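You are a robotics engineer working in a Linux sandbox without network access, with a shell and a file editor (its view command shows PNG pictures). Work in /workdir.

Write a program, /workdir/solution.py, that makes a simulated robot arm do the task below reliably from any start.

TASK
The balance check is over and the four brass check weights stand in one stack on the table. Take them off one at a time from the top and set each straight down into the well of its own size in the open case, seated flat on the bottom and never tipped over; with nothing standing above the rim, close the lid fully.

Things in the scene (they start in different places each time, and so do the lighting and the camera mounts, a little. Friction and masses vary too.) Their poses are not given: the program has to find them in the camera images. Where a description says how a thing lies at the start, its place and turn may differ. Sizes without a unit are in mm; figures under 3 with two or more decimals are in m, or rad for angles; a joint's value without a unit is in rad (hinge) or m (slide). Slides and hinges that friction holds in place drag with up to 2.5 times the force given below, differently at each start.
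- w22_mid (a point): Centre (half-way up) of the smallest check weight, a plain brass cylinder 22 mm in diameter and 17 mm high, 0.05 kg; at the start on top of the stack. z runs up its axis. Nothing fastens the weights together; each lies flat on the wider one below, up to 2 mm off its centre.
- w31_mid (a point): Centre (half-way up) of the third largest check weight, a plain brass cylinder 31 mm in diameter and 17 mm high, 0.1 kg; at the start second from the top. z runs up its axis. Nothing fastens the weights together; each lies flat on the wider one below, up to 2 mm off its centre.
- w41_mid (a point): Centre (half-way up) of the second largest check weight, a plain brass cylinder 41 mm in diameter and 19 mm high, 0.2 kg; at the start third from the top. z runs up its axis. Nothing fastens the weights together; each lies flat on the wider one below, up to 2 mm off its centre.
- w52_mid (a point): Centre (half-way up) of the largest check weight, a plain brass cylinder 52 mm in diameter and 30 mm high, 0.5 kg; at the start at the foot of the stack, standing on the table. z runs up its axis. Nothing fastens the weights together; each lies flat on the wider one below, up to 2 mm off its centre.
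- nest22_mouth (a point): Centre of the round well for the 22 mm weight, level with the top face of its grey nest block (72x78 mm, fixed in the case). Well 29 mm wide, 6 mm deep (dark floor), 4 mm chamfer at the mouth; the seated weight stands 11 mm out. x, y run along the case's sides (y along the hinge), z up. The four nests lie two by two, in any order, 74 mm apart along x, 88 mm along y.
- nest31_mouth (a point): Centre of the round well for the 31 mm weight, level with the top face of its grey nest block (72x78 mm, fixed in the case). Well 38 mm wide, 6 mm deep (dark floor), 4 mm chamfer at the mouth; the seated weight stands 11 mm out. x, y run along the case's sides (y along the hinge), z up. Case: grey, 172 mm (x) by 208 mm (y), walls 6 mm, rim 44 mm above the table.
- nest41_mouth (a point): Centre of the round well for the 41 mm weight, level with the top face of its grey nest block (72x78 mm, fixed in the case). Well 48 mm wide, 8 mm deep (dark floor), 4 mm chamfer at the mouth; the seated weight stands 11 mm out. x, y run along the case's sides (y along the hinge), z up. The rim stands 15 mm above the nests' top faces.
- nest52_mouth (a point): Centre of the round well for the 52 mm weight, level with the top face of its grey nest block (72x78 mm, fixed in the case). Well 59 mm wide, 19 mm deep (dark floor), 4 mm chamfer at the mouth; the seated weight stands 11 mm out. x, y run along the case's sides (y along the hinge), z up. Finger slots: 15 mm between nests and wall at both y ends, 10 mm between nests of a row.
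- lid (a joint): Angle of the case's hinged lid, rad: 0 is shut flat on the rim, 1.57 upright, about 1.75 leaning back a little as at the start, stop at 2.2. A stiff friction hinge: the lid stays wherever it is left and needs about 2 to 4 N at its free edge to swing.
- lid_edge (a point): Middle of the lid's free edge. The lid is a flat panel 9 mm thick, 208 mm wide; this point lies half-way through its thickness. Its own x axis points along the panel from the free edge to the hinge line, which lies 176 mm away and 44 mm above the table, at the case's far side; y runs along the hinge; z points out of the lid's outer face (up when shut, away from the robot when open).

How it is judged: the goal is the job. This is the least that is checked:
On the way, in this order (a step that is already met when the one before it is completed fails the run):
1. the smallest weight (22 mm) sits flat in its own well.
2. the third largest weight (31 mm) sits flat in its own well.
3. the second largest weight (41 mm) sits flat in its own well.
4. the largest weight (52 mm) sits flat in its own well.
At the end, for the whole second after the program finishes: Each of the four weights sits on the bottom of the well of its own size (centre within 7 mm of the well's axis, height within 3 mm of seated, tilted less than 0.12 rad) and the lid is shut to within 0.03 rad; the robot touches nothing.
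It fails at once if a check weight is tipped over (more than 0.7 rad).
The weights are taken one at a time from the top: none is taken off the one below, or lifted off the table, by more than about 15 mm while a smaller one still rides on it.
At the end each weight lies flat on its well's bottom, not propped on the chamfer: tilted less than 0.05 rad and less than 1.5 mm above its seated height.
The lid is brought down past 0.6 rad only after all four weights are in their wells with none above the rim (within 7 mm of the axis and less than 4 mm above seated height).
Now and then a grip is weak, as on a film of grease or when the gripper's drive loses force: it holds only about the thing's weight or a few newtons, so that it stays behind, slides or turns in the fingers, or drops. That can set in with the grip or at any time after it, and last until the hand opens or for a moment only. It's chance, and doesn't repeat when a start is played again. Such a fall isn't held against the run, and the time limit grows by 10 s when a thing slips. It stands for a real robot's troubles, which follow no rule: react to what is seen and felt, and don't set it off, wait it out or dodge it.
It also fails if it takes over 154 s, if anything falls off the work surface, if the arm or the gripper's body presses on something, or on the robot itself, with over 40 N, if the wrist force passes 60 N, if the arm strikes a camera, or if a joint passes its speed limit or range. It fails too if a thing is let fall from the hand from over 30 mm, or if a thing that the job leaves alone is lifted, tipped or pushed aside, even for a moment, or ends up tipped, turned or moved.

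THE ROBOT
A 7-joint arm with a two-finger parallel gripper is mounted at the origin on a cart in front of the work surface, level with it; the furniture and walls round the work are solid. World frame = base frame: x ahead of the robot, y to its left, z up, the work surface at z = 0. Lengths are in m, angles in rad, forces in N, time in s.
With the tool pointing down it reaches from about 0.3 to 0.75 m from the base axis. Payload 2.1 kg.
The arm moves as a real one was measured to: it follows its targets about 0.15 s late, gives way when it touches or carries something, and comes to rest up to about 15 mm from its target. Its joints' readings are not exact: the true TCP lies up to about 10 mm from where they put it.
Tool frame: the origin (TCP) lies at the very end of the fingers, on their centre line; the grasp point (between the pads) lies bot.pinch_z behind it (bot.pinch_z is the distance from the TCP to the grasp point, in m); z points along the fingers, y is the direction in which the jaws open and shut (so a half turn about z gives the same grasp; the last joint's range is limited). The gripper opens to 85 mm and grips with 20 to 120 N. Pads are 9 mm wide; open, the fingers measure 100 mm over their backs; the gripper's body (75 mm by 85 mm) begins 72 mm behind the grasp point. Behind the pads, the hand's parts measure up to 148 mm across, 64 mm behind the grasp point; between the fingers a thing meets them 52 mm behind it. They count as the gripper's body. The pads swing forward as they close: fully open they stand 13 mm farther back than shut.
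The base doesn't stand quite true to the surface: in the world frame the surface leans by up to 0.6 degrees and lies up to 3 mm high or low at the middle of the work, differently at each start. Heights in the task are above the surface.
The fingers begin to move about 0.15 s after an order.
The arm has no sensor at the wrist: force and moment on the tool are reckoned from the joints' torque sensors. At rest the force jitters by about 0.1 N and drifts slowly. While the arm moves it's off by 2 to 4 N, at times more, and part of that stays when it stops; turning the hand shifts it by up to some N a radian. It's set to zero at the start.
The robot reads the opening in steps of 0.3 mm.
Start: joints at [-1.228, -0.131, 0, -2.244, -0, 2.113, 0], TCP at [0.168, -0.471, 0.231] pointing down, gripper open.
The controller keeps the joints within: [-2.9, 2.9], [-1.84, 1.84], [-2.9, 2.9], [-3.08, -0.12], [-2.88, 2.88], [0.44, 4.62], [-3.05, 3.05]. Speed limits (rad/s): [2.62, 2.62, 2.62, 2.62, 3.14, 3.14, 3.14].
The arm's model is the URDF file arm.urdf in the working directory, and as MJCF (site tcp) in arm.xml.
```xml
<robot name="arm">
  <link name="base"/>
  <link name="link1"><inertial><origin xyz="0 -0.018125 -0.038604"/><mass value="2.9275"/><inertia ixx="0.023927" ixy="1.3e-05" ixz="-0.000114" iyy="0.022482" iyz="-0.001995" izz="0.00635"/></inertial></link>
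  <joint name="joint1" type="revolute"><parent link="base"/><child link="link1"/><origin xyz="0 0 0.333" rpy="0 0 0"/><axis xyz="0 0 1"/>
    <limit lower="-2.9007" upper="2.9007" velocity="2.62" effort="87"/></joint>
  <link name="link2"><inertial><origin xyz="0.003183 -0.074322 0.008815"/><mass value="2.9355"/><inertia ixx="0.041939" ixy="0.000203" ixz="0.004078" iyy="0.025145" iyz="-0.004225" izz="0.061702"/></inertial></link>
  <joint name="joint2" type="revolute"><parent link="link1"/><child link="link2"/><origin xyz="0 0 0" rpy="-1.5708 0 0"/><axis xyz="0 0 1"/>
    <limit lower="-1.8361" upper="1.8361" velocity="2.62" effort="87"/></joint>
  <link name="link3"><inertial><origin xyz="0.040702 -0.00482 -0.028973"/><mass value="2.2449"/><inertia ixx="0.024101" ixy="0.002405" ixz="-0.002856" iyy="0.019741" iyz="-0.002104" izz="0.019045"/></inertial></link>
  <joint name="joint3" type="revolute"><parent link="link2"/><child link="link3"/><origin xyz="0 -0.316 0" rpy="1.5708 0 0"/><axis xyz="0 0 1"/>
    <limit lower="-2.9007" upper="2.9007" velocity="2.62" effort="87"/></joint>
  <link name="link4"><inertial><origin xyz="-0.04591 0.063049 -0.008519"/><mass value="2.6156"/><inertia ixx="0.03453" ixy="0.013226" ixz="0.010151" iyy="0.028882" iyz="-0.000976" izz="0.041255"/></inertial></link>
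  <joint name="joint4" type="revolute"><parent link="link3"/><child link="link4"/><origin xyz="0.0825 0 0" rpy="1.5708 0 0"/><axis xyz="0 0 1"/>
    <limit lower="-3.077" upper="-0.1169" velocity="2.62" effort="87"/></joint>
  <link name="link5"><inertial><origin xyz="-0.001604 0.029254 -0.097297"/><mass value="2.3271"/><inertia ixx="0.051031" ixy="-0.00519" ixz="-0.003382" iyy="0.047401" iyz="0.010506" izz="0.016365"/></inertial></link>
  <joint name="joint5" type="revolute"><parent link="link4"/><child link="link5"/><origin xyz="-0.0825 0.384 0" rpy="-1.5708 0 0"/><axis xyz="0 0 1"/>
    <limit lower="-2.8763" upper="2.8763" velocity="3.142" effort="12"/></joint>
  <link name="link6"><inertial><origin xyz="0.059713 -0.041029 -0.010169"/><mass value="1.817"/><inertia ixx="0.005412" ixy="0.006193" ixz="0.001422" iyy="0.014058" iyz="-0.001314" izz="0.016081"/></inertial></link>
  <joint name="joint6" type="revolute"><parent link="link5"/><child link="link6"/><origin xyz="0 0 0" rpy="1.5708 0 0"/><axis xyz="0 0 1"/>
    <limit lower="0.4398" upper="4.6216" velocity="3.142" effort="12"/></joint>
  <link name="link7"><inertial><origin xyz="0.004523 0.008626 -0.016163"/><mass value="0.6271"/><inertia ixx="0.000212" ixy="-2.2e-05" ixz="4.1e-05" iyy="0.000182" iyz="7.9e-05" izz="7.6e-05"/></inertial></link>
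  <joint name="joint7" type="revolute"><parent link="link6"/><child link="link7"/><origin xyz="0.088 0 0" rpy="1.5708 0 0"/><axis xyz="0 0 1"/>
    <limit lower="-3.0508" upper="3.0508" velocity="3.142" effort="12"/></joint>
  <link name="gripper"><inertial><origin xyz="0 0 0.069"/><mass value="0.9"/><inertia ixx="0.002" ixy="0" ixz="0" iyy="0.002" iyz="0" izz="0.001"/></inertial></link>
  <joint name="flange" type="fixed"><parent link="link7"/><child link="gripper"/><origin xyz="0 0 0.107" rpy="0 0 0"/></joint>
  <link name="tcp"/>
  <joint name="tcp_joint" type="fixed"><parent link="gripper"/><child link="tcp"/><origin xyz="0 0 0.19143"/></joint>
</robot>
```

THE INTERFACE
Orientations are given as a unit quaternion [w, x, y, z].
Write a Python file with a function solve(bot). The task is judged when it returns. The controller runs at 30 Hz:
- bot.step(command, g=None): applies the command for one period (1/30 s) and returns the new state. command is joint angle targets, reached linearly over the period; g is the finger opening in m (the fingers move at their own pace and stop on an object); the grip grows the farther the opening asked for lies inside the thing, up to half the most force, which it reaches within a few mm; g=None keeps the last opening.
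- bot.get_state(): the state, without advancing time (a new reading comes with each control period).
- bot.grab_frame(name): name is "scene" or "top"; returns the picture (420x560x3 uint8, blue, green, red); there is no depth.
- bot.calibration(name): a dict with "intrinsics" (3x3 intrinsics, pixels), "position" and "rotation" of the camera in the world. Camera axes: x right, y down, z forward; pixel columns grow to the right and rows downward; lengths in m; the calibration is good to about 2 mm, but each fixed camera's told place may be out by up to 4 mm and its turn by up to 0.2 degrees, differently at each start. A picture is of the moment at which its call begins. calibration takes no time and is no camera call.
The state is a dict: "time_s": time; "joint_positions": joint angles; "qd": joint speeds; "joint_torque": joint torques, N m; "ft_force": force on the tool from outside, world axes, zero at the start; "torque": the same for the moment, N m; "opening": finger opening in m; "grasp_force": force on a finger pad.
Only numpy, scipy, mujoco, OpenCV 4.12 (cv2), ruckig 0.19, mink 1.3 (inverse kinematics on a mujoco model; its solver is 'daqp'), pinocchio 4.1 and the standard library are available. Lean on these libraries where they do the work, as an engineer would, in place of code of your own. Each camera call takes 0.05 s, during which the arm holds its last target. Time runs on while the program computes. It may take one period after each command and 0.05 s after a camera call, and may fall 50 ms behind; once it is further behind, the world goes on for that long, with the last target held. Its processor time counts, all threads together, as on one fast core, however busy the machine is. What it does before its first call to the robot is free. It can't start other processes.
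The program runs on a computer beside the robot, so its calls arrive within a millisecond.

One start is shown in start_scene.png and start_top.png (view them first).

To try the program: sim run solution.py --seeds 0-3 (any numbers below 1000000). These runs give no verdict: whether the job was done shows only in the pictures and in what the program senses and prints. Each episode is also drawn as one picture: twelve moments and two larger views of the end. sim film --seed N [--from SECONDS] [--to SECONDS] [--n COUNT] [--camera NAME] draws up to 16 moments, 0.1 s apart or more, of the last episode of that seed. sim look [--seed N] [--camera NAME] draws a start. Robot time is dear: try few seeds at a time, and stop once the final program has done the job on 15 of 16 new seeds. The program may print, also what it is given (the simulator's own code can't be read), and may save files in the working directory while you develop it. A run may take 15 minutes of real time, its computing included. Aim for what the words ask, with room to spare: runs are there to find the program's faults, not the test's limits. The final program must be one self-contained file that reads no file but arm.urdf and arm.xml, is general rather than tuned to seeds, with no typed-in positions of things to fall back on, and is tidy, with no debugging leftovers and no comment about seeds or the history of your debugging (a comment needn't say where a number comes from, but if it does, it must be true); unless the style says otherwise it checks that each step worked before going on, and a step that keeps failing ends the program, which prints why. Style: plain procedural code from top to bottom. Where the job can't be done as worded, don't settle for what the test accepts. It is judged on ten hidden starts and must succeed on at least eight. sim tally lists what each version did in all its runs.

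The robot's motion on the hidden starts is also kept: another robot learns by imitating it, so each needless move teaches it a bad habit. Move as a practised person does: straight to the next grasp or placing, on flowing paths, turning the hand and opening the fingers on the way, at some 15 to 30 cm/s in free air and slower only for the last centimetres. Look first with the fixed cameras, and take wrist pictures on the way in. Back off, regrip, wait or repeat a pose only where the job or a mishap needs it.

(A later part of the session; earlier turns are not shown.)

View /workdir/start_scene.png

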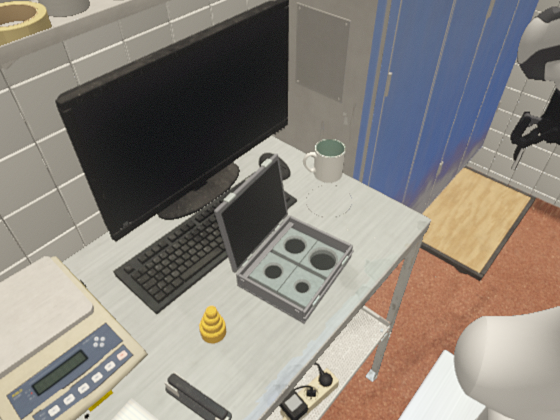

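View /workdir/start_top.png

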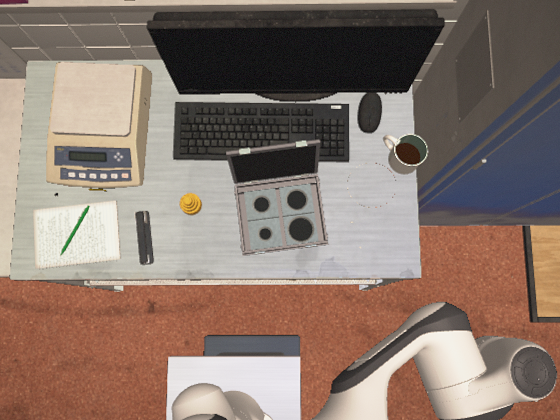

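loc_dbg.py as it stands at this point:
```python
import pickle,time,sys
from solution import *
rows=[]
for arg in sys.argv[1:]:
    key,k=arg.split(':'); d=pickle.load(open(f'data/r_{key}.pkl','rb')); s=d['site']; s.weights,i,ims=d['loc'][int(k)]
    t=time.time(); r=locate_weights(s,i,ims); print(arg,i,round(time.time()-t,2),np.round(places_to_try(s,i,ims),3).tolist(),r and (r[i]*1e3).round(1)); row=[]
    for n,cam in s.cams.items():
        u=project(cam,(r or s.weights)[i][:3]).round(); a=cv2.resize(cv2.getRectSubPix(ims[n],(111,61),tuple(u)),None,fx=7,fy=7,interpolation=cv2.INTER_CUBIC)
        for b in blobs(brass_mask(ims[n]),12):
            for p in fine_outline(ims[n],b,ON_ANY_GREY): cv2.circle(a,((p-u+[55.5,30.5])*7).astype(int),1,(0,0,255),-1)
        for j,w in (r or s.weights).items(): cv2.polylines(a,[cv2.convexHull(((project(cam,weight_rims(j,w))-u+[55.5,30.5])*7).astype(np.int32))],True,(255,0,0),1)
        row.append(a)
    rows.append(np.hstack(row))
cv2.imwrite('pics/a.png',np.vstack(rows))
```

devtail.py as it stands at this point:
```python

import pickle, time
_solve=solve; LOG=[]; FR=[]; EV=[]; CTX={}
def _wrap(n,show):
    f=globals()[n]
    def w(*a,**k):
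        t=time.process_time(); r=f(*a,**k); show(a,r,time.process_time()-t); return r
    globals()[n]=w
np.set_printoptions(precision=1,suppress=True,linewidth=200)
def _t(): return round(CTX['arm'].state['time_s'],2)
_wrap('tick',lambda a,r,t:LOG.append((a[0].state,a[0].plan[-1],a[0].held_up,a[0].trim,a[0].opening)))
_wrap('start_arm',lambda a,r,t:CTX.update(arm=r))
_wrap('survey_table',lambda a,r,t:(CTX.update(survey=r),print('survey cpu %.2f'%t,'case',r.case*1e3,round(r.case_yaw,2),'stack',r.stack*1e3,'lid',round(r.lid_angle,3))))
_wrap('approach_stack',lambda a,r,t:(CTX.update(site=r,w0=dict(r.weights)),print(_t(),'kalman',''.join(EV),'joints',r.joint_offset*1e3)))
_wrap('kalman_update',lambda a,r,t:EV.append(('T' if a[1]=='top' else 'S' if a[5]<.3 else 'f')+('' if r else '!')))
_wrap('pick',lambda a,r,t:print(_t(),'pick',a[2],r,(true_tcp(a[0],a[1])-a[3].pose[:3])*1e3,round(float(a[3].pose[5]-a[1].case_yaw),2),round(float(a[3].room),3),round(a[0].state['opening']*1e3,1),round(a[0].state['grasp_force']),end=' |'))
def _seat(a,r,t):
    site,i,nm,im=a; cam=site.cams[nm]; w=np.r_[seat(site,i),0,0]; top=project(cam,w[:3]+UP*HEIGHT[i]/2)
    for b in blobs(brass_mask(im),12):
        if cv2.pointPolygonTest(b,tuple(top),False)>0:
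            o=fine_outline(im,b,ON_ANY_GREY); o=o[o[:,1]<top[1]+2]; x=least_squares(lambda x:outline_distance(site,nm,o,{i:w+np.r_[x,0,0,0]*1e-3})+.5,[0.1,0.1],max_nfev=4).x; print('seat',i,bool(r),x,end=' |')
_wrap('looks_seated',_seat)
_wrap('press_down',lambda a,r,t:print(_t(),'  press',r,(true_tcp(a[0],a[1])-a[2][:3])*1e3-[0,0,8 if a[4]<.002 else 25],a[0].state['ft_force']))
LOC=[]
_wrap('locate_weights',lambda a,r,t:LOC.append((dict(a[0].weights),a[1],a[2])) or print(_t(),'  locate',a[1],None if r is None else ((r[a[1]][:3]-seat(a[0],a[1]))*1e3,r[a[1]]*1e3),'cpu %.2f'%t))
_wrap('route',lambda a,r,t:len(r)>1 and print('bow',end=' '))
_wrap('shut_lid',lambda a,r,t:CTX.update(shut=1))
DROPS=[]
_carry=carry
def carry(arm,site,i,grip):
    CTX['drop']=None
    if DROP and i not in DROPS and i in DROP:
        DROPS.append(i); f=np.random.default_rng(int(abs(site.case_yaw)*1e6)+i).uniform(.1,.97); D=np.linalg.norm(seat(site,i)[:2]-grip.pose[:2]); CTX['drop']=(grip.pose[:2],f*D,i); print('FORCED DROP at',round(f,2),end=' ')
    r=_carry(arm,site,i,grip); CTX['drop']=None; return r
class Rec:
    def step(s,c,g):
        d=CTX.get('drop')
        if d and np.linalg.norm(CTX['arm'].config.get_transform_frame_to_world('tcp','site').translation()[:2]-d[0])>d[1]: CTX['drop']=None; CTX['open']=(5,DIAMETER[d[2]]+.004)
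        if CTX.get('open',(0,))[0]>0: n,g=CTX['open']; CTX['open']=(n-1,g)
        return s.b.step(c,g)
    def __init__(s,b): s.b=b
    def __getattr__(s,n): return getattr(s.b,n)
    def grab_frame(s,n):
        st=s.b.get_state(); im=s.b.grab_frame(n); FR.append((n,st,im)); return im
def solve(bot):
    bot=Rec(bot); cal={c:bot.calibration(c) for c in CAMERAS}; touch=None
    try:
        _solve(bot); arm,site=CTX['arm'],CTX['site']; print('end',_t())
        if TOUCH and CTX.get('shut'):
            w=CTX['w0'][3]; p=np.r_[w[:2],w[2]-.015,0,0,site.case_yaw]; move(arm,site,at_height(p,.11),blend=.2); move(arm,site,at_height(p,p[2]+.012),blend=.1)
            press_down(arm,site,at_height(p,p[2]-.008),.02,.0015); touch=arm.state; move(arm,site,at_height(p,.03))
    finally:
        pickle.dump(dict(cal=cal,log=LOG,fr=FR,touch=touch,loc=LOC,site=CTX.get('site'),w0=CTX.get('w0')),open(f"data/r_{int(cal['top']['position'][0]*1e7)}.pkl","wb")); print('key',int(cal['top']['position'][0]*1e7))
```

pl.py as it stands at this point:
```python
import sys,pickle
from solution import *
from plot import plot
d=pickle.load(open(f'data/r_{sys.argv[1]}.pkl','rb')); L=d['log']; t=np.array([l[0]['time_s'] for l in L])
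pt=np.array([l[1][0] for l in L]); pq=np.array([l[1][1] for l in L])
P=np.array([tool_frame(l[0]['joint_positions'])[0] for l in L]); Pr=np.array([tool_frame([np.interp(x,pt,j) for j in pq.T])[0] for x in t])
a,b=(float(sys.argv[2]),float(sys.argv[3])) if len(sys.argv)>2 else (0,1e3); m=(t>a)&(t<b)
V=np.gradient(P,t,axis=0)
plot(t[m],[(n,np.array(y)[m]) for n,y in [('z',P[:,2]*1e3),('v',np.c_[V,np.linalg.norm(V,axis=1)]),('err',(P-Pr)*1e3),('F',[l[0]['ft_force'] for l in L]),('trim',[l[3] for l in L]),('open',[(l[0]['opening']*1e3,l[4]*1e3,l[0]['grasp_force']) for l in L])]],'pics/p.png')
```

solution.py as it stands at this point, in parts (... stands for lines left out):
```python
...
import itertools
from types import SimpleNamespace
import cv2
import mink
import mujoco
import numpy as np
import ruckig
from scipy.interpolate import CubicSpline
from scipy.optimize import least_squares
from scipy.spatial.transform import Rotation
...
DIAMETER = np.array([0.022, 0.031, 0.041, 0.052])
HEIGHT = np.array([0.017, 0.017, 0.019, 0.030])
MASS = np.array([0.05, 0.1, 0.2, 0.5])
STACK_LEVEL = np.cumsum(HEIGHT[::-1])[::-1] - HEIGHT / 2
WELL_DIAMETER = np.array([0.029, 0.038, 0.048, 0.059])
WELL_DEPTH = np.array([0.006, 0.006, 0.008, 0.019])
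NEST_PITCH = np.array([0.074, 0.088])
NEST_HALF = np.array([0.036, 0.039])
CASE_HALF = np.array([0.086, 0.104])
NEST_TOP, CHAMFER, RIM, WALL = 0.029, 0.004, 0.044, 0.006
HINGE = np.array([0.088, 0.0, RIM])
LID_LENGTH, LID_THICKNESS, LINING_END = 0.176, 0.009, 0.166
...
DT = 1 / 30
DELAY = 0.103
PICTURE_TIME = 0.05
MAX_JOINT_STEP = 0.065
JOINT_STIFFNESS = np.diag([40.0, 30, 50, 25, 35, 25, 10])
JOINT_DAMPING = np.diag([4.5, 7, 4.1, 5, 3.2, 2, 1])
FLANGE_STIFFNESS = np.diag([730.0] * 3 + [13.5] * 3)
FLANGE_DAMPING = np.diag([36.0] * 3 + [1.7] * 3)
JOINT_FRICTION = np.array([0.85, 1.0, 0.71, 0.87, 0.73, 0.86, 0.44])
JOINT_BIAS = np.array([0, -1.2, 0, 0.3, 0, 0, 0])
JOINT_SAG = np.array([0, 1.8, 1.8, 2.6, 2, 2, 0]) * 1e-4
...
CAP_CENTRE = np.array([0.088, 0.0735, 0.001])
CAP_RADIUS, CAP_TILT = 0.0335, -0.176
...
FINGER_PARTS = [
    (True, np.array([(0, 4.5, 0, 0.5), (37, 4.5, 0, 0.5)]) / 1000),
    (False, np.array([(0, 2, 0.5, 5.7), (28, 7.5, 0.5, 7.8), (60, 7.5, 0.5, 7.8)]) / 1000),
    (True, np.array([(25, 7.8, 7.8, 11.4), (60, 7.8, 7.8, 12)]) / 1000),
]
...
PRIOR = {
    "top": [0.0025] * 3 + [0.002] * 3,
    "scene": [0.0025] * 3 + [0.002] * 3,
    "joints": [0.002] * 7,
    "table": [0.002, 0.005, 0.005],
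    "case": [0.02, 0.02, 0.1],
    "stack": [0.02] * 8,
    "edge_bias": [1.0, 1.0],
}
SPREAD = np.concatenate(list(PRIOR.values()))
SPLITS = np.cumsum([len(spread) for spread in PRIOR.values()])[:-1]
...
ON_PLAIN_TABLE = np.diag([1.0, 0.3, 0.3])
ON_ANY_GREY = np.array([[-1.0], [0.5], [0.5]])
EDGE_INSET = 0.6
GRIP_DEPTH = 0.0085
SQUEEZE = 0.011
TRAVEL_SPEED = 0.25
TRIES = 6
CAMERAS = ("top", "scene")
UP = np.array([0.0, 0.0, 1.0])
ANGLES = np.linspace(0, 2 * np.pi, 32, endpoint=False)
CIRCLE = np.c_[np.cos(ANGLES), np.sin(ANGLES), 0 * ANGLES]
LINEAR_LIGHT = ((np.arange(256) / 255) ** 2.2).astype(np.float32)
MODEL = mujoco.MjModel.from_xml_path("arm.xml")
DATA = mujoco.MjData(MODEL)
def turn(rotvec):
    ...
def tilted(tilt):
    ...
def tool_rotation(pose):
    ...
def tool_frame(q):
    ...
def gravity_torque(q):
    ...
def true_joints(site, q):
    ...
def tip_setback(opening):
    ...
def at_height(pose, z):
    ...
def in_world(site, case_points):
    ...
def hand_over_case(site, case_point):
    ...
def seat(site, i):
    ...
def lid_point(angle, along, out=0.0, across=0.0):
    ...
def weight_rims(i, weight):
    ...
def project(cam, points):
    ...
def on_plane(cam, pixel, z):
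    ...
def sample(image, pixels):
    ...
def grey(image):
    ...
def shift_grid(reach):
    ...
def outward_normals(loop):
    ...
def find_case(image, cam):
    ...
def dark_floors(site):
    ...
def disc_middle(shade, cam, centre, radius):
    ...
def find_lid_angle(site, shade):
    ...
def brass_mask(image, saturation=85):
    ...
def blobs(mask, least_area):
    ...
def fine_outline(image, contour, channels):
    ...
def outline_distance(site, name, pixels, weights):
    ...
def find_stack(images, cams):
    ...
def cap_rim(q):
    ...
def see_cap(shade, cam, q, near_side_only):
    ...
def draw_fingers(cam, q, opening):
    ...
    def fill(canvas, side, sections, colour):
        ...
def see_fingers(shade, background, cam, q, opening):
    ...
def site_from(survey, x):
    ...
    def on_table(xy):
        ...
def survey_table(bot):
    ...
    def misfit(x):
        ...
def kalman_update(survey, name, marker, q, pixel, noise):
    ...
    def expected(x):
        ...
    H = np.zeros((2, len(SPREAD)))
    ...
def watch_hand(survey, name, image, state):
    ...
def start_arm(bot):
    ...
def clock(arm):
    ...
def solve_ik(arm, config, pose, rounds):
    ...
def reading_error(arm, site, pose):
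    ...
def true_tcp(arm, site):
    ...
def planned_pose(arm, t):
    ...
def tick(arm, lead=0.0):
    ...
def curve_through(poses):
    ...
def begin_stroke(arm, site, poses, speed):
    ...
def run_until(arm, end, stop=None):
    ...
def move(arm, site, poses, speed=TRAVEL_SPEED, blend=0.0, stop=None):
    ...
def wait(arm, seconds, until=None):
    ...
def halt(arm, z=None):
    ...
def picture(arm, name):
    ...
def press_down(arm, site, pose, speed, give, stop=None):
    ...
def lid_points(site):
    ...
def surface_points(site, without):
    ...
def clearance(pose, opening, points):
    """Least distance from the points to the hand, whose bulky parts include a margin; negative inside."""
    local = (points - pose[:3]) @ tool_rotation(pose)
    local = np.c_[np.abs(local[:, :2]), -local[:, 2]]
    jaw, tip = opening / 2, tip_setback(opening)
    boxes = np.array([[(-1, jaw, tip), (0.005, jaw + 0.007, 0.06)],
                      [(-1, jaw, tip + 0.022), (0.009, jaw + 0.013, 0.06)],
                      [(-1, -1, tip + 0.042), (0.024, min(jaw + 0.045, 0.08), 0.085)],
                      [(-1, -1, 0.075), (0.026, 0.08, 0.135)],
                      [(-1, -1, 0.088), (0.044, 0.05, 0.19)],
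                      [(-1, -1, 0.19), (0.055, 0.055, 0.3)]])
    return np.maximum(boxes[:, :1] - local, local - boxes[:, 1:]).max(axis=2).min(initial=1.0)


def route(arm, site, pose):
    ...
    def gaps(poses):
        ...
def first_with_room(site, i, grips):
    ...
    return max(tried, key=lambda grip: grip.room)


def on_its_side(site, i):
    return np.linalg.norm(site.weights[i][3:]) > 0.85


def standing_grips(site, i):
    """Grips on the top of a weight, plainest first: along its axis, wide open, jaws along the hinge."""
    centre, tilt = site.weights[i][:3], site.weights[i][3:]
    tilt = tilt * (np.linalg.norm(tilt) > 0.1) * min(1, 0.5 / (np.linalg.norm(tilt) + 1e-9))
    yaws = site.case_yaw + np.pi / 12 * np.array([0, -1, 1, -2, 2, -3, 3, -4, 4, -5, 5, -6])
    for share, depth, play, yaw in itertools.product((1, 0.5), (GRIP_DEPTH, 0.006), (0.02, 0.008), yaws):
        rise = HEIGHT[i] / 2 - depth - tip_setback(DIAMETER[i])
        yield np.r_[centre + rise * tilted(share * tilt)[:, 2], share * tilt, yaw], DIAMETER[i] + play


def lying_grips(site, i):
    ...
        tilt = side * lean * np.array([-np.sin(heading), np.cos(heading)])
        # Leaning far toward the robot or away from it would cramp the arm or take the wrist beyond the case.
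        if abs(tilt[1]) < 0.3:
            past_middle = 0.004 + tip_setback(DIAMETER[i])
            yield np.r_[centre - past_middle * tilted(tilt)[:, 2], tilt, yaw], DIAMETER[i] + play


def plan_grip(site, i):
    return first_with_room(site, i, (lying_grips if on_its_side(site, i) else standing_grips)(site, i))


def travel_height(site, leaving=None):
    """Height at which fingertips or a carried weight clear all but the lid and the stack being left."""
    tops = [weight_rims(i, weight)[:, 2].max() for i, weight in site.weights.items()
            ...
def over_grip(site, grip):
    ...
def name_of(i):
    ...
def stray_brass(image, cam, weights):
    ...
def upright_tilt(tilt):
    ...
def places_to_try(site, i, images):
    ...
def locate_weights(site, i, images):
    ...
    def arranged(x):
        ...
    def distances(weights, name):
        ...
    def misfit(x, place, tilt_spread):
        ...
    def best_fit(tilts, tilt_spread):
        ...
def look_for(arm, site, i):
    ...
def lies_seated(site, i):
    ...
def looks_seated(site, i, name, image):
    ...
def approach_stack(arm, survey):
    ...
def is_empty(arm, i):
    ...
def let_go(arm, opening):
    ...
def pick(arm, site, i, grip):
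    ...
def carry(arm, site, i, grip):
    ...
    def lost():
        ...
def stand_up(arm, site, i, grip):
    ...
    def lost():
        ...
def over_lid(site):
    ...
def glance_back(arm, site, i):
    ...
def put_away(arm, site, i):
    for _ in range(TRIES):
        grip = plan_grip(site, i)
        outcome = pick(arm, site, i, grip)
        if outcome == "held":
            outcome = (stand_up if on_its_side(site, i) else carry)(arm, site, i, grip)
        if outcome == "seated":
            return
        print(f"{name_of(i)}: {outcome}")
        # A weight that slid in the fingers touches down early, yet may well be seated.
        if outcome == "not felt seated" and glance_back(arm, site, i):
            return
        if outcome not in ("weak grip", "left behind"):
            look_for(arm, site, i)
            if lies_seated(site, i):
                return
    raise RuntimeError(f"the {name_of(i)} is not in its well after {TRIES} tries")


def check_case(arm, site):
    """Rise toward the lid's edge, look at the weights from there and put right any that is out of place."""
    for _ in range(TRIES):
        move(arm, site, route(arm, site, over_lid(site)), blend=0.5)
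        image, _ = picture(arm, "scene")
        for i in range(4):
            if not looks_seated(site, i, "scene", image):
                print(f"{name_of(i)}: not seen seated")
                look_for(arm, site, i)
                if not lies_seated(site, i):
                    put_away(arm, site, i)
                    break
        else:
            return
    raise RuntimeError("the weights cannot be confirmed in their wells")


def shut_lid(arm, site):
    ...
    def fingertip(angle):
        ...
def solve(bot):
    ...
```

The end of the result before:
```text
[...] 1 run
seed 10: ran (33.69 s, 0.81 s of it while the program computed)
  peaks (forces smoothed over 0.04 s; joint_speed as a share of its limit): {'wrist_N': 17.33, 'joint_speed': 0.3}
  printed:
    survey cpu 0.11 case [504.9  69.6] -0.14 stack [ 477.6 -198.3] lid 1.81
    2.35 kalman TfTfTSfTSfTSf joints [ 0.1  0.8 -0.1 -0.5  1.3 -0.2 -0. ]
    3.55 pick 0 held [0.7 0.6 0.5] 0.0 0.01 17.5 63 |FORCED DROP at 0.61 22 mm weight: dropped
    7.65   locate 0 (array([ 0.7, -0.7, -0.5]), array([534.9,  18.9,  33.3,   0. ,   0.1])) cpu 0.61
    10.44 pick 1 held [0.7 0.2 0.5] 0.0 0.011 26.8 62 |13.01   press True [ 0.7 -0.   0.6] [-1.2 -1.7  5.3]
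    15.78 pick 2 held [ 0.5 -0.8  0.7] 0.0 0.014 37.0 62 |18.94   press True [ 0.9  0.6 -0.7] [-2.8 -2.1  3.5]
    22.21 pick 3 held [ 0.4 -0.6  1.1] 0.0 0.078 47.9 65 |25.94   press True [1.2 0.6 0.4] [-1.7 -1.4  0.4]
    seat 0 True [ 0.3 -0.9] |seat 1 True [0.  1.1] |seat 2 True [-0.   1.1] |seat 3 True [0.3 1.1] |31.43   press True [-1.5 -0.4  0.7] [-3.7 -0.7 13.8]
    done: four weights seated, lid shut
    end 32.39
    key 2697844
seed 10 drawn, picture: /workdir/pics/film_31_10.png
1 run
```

```bash
cd /workdir; python loc_dbg.py 2513413:0 2513413:4; python pl.py 2513413 10 13.5
```

View /workdir/pics/a.png

View /workdir/pics/p.png

```text
2513413:0 0 0.58 [[0.526, 0.048, 0.032], [0.543, 0.042, 0.022]] [ 5.415e+02  4.250e+01  2.120e+01 -2.000e-01  3.000e-01]
2513413:4 0 0.49 [[0.541, 0.043, 0.021], [0.542, 0.042, 0.022]] [ 5.409e+02  4.290e+01  2.150e+01 -3.000e-01  3.000e-01]
```

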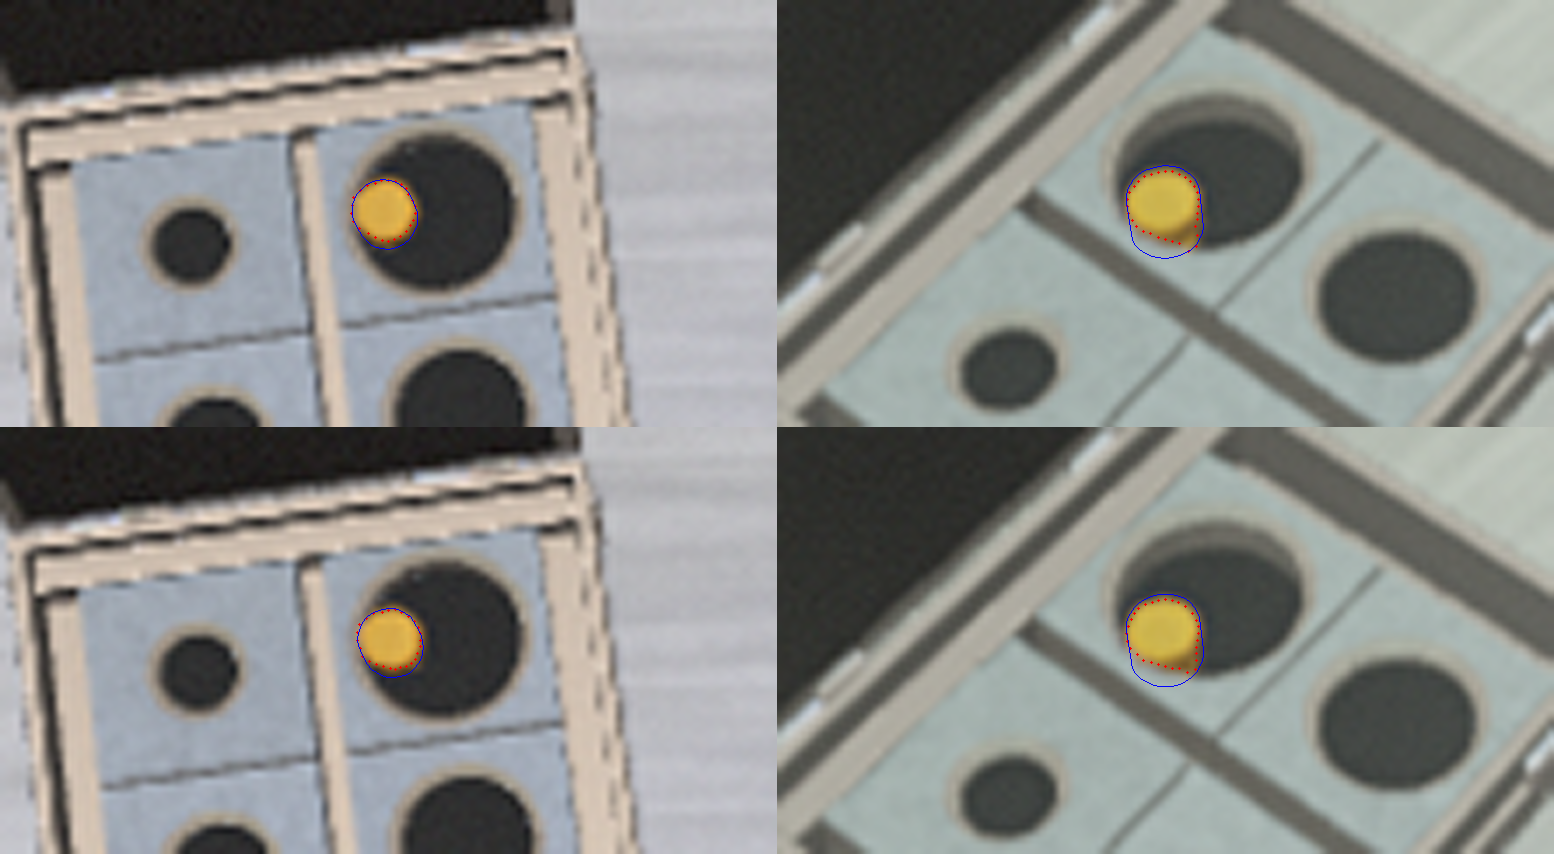

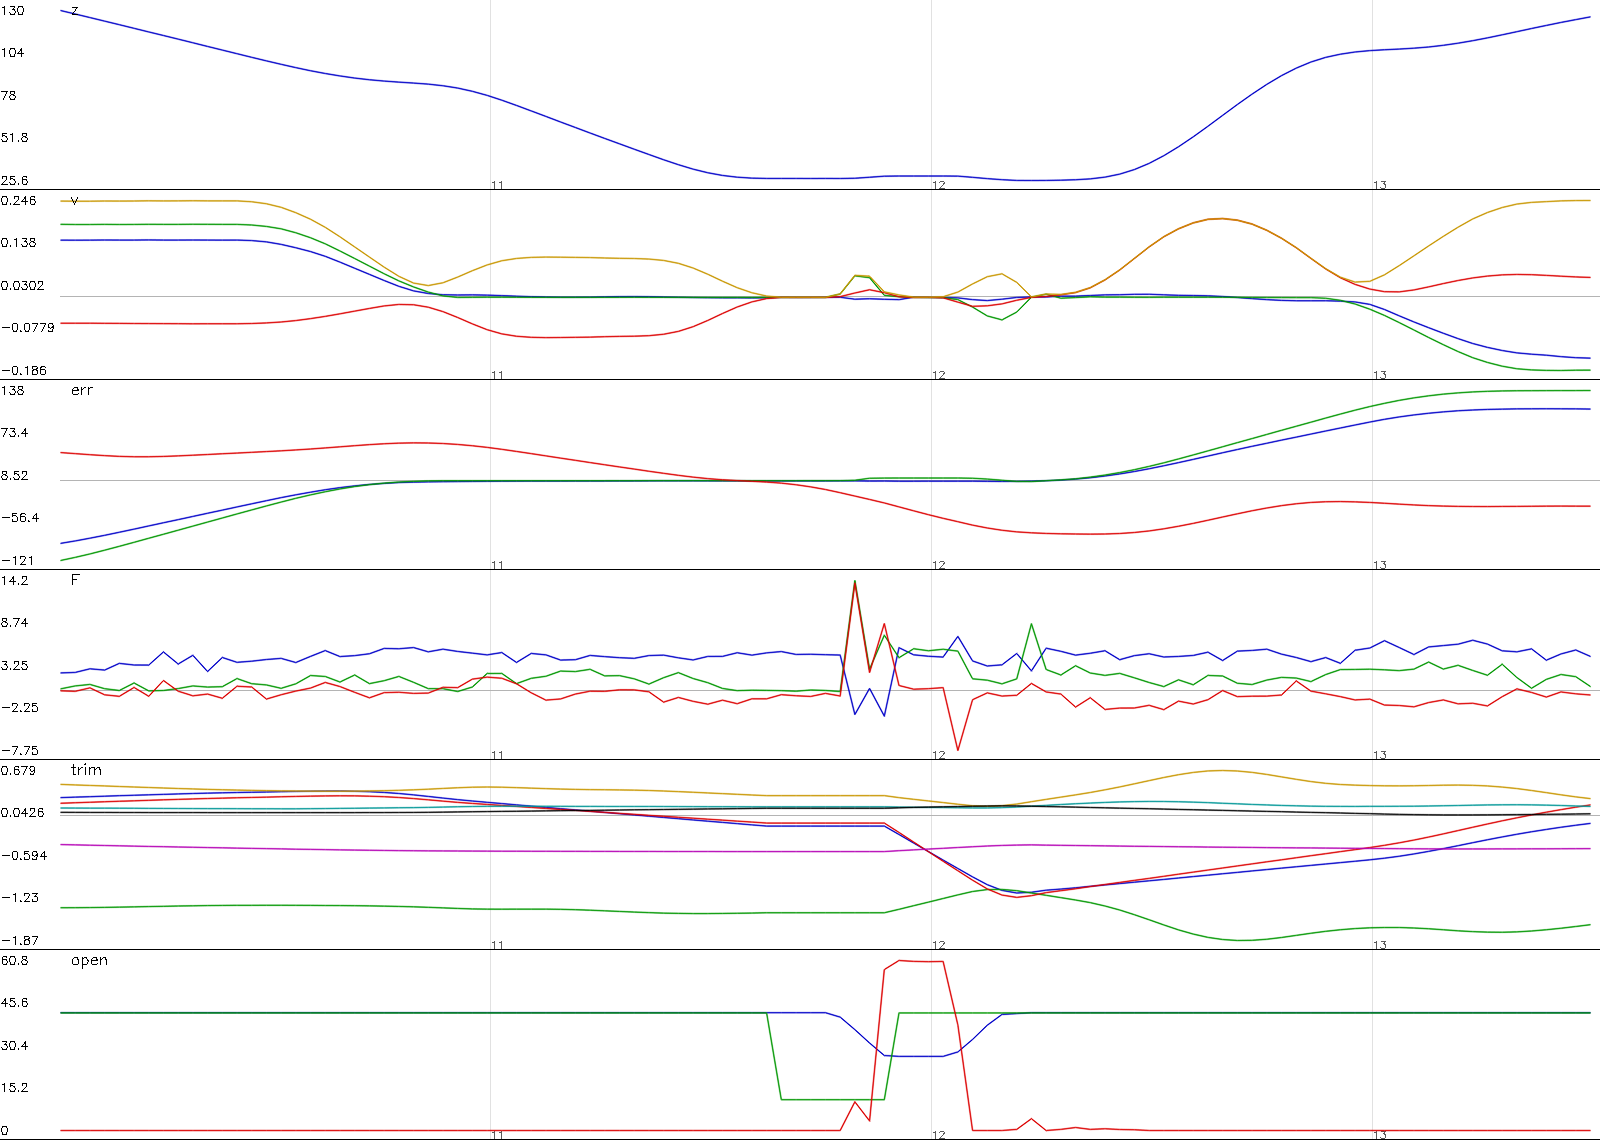

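```bash
cd /workdir; python - <<'E'
s=open('solution.py').read()
def rep(a,b,n=1):
    global s
    assert s.count(a)==n,(a,s.count(a)); s=s.replace(a,b)
rep('''    """Least distance from the points to the hand, whose bulky parts include a margin; negative inside."""''','''    """Least distance from the points to the hand, negative inside; the space between the fingers counts as hand."""''')
rep('''    boxes = np.array([[(-1, jaw, tip), (0.005, jaw + 0.007, 0.06)],
                      [(-1, jaw, tip + 0.022), (0.009, jaw + 0.013, 0.06)],
                      [(-1, -1, tip + 0.042), (0.024, min(jaw + 0.045, 0.08), 0.085)],
                      [(-1, -1, 0.075), (0.026, 0.08, 0.135)],
                      [(-1, -1, 0.088), (0.044, 0.05, 0.19)],
                      [(-1, -1, 0.19), (0.055, 0.055, 0.3)]])
    return np.maximum(boxes[:, :1] - local, local - boxes[:, 1:]).max(axis=2).min(initial=1.0)''','''    # Half width, half span and start behind the TCP of: blades, ribs, links, knuckles, body, wrist.
    boxes = np.array([(0.004, jaw + 0.006, tip), (0.009, jaw + 0.013, tip + 0.022),
                      (0.024, min(jaw + 0.045, 0.08), tip + 0.042), (0.026, 0.08, 0.075),
                      (0.044, 0.05, 0.088), (0.055, 0.055, 0.19)])
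    return (local - boxes[:, None] * [1, 1, -1]).max(axis=2).min(initial=1.0)''')
rep("local = np.c_[np.abs(local[:, :2]), -local[:, 2]]","local[:, :2] = np.abs(local[:, :2])")
rep('''def standing_grips(site, i):''','''def standing_grips(site, i, missed_yaws):''')
rep('''4, -5, 5, -6])
''','''4, -5, 5, -6])
    yaws = [yaw for yaw in yaws if all(abs(yaw - missed) > 0.3 for missed in missed_yaws[-2:])]
''')
rep('''def plan_grip(site, i):
    return first_with_room(site, i, (lying_grips if on_its_side(site, i) else standing_grips)(site, i))''','''def plan_grip(site, i, missed_yaws=()):
    grips = lying_grips(site, i) if on_its_side(site, i) else standing_grips(site, i, missed_yaws)
    return first_with_room(site, i, grips)''')
rep('''    for _ in range(TRIES):
        grip = plan_grip(site, i)
''','''    missed_yaws = []
    for _ in range(TRIES):
        grip = plan_grip(site, i, missed_yaws)
''')
rep('''        # A weight that slid''','''        if outcome == "missed":
            missed_yaws.append(grip.pose[5])
        # A weight that slid''')
open('solution.py','w').write(s)
s=open('devtail.py').read()
s=s.replace("f=np.random.default_rng(int(abs(site.case_yaw)*1e6)+i).uniform(.1,.97)","f=DROP[i]")
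open('devtail.py','w').write(s)
E
sed -i 's/DROP=\[$2\]/DROP={$2}/' mk; sed -i "s/pt=np.array(\[l\[1\]\[0\] for l in L\])/pt=t-DT+DELAY/" pl.py
./mk 0 0:0.64; sim run dev.py --seeds 8; ./mk 0 0:0.86; sim run dev.py --seeds 8; ./mk 0 0:0.64,1:0.5,2:0.55,3:0.4; sim run dev.py --seeds 10
```

```text
seed 8: ran (10.25 s, 0.92 s of it while the program computed)
  peaks (forces smoothed over 0.04 s; joint_speed as a share of its limit): {'wrist_N': 3.97, 'joint_speed': 0.22}
  printed:
    survey cpu 0.10 case [498.8  61.4] 0.11 stack [ 504.  -275.6] lid 1.71
    2.35 kalman TfTfTSfTSfTSf joints [ 0.2 -0.1  0.1 -0.4  1.3 -0.6  0. ]
    3.58 pick 0 held [0.4 0.  0.5] 0.0 0.01 17.5 63 |FORCED DROP at 0.64 22 mm weight: dropped
    8.15   locate 0 (array([ 12.6, -68.7, -10.9]), array([ 543.9,   43.1,   20.6, -143. ,  244.5])) cpu 0.53
    stopped: the hand has no room to handle the 22 mm weight
    end 8.15
    key 2513413
seed 8 drawn, picture: /workdir/pics/film_32_8.png
1 run
seed 8: ran (43.5 s, 2.18 s of it while the program computed)
  peaks (forces smoothed over 0.04 s; joint_speed as a share of its limit): {'wrist_N': 19.92, 'joint_speed': 0.31}
  printed:
    survey cpu 0.11 case [498.8  61.4] 0.11 stack [ 504.  -275.6] lid 1.71
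    2.35 kalman TfTfTSfTSfTSf joints [ 0.2 -0.1  0.1 -0.4  1.3 -0.6  0. ]
    3.58 pick 0 held [0.4 0.  0.5] 0.0 0.01 17.5 63 |FORCED DROP at 0.86 22 mm weight: dropped
    8.52   locate 0 (array([-1.8, -2.2, -0.9]), array([529.5, 109.5,  30.6,  -0. ,   0.1])) cpu 0.58
    11.29 pick 1 held [ 0.6 -0.2  0.5] 0.0 0.011 26.8 61 |14.49   press True [1.2 0.3 0.5] [4.6 1.2 3.9]
    17.89 pick 2 held [ 0.2 -0.9  0.7] 0.0 0.014 37.0 63 |20.93   press True [ 0.8 -0.1  0.5] [2.3 1.5 4.4]
    24.09 pick 3 held [ 0.3 -0.7  1. ] 0.0 0.145 48.2 65 |27.79   press True [ 1.   0.3 -0.2] [3.5 1.2 0.7]
    seat 0 False [-0.5 -0.7] |22 mm weight: not seen seated
    32.27   locate 0 (array([-1.7, -2.3, -1. ]), array([529.6, 109.5,  30.6,  -0. ,   0.1])) cpu 0.55
    seat 1 True [-0.2  0.6] |seat 2 True [-0.1  0.4] |seat 3 False [-0.5  0.9] |52 mm weight: not seen seated
    34.8   locate 3 (array([-1.6,  1.7,  2.3]), array([540.1,  26.1,  27.4,  -0.1,   2. ])) cpu 0.55
    41.2   press True [-1.7 -1.   0.7] [ 3.5  1.  17.4]
    done: four weights seated, lid shut
    end 42.2
    key 2513413
seed 8 drawn, picture: /workdir/pics/film_33_8.png
1 run
seed 10: ran (9.74 s, 0.88 s of it while the program computed)
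  peaks (forces smoothed over 0.04 s; joint_speed as a share of its limit): {'wrist_N': 4.23, 'joint_speed': 0.22}
  printed:
    survey cpu 0.09 case [504.9  69.6] -0.14 stack [ 477.6 -198.3] lid 1.81
    2.35 kalman TfTfTSfTSfTSf joints [ 0.1  0.8 -0.1 -0.5  1.3 -0.2 -0. ]
    3.55 pick 0 held [0.7 0.6 0.5] 0.0 0.01 17.5 63 |FORCED DROP at 0.64 22 mm weight: dropped
    7.68   locate 0 (array([ -8.4, -19.3,   9.2]), array([  525.8,     0.2,    43. , -1553.2,   212.6])) cpu 0.55
    stopped: the hand has no room to handle the 22 mm weight
    end 7.68
    key 2697844
seed 10 drawn, picture: /workdir/pics/film_34_10.png
1 run
```

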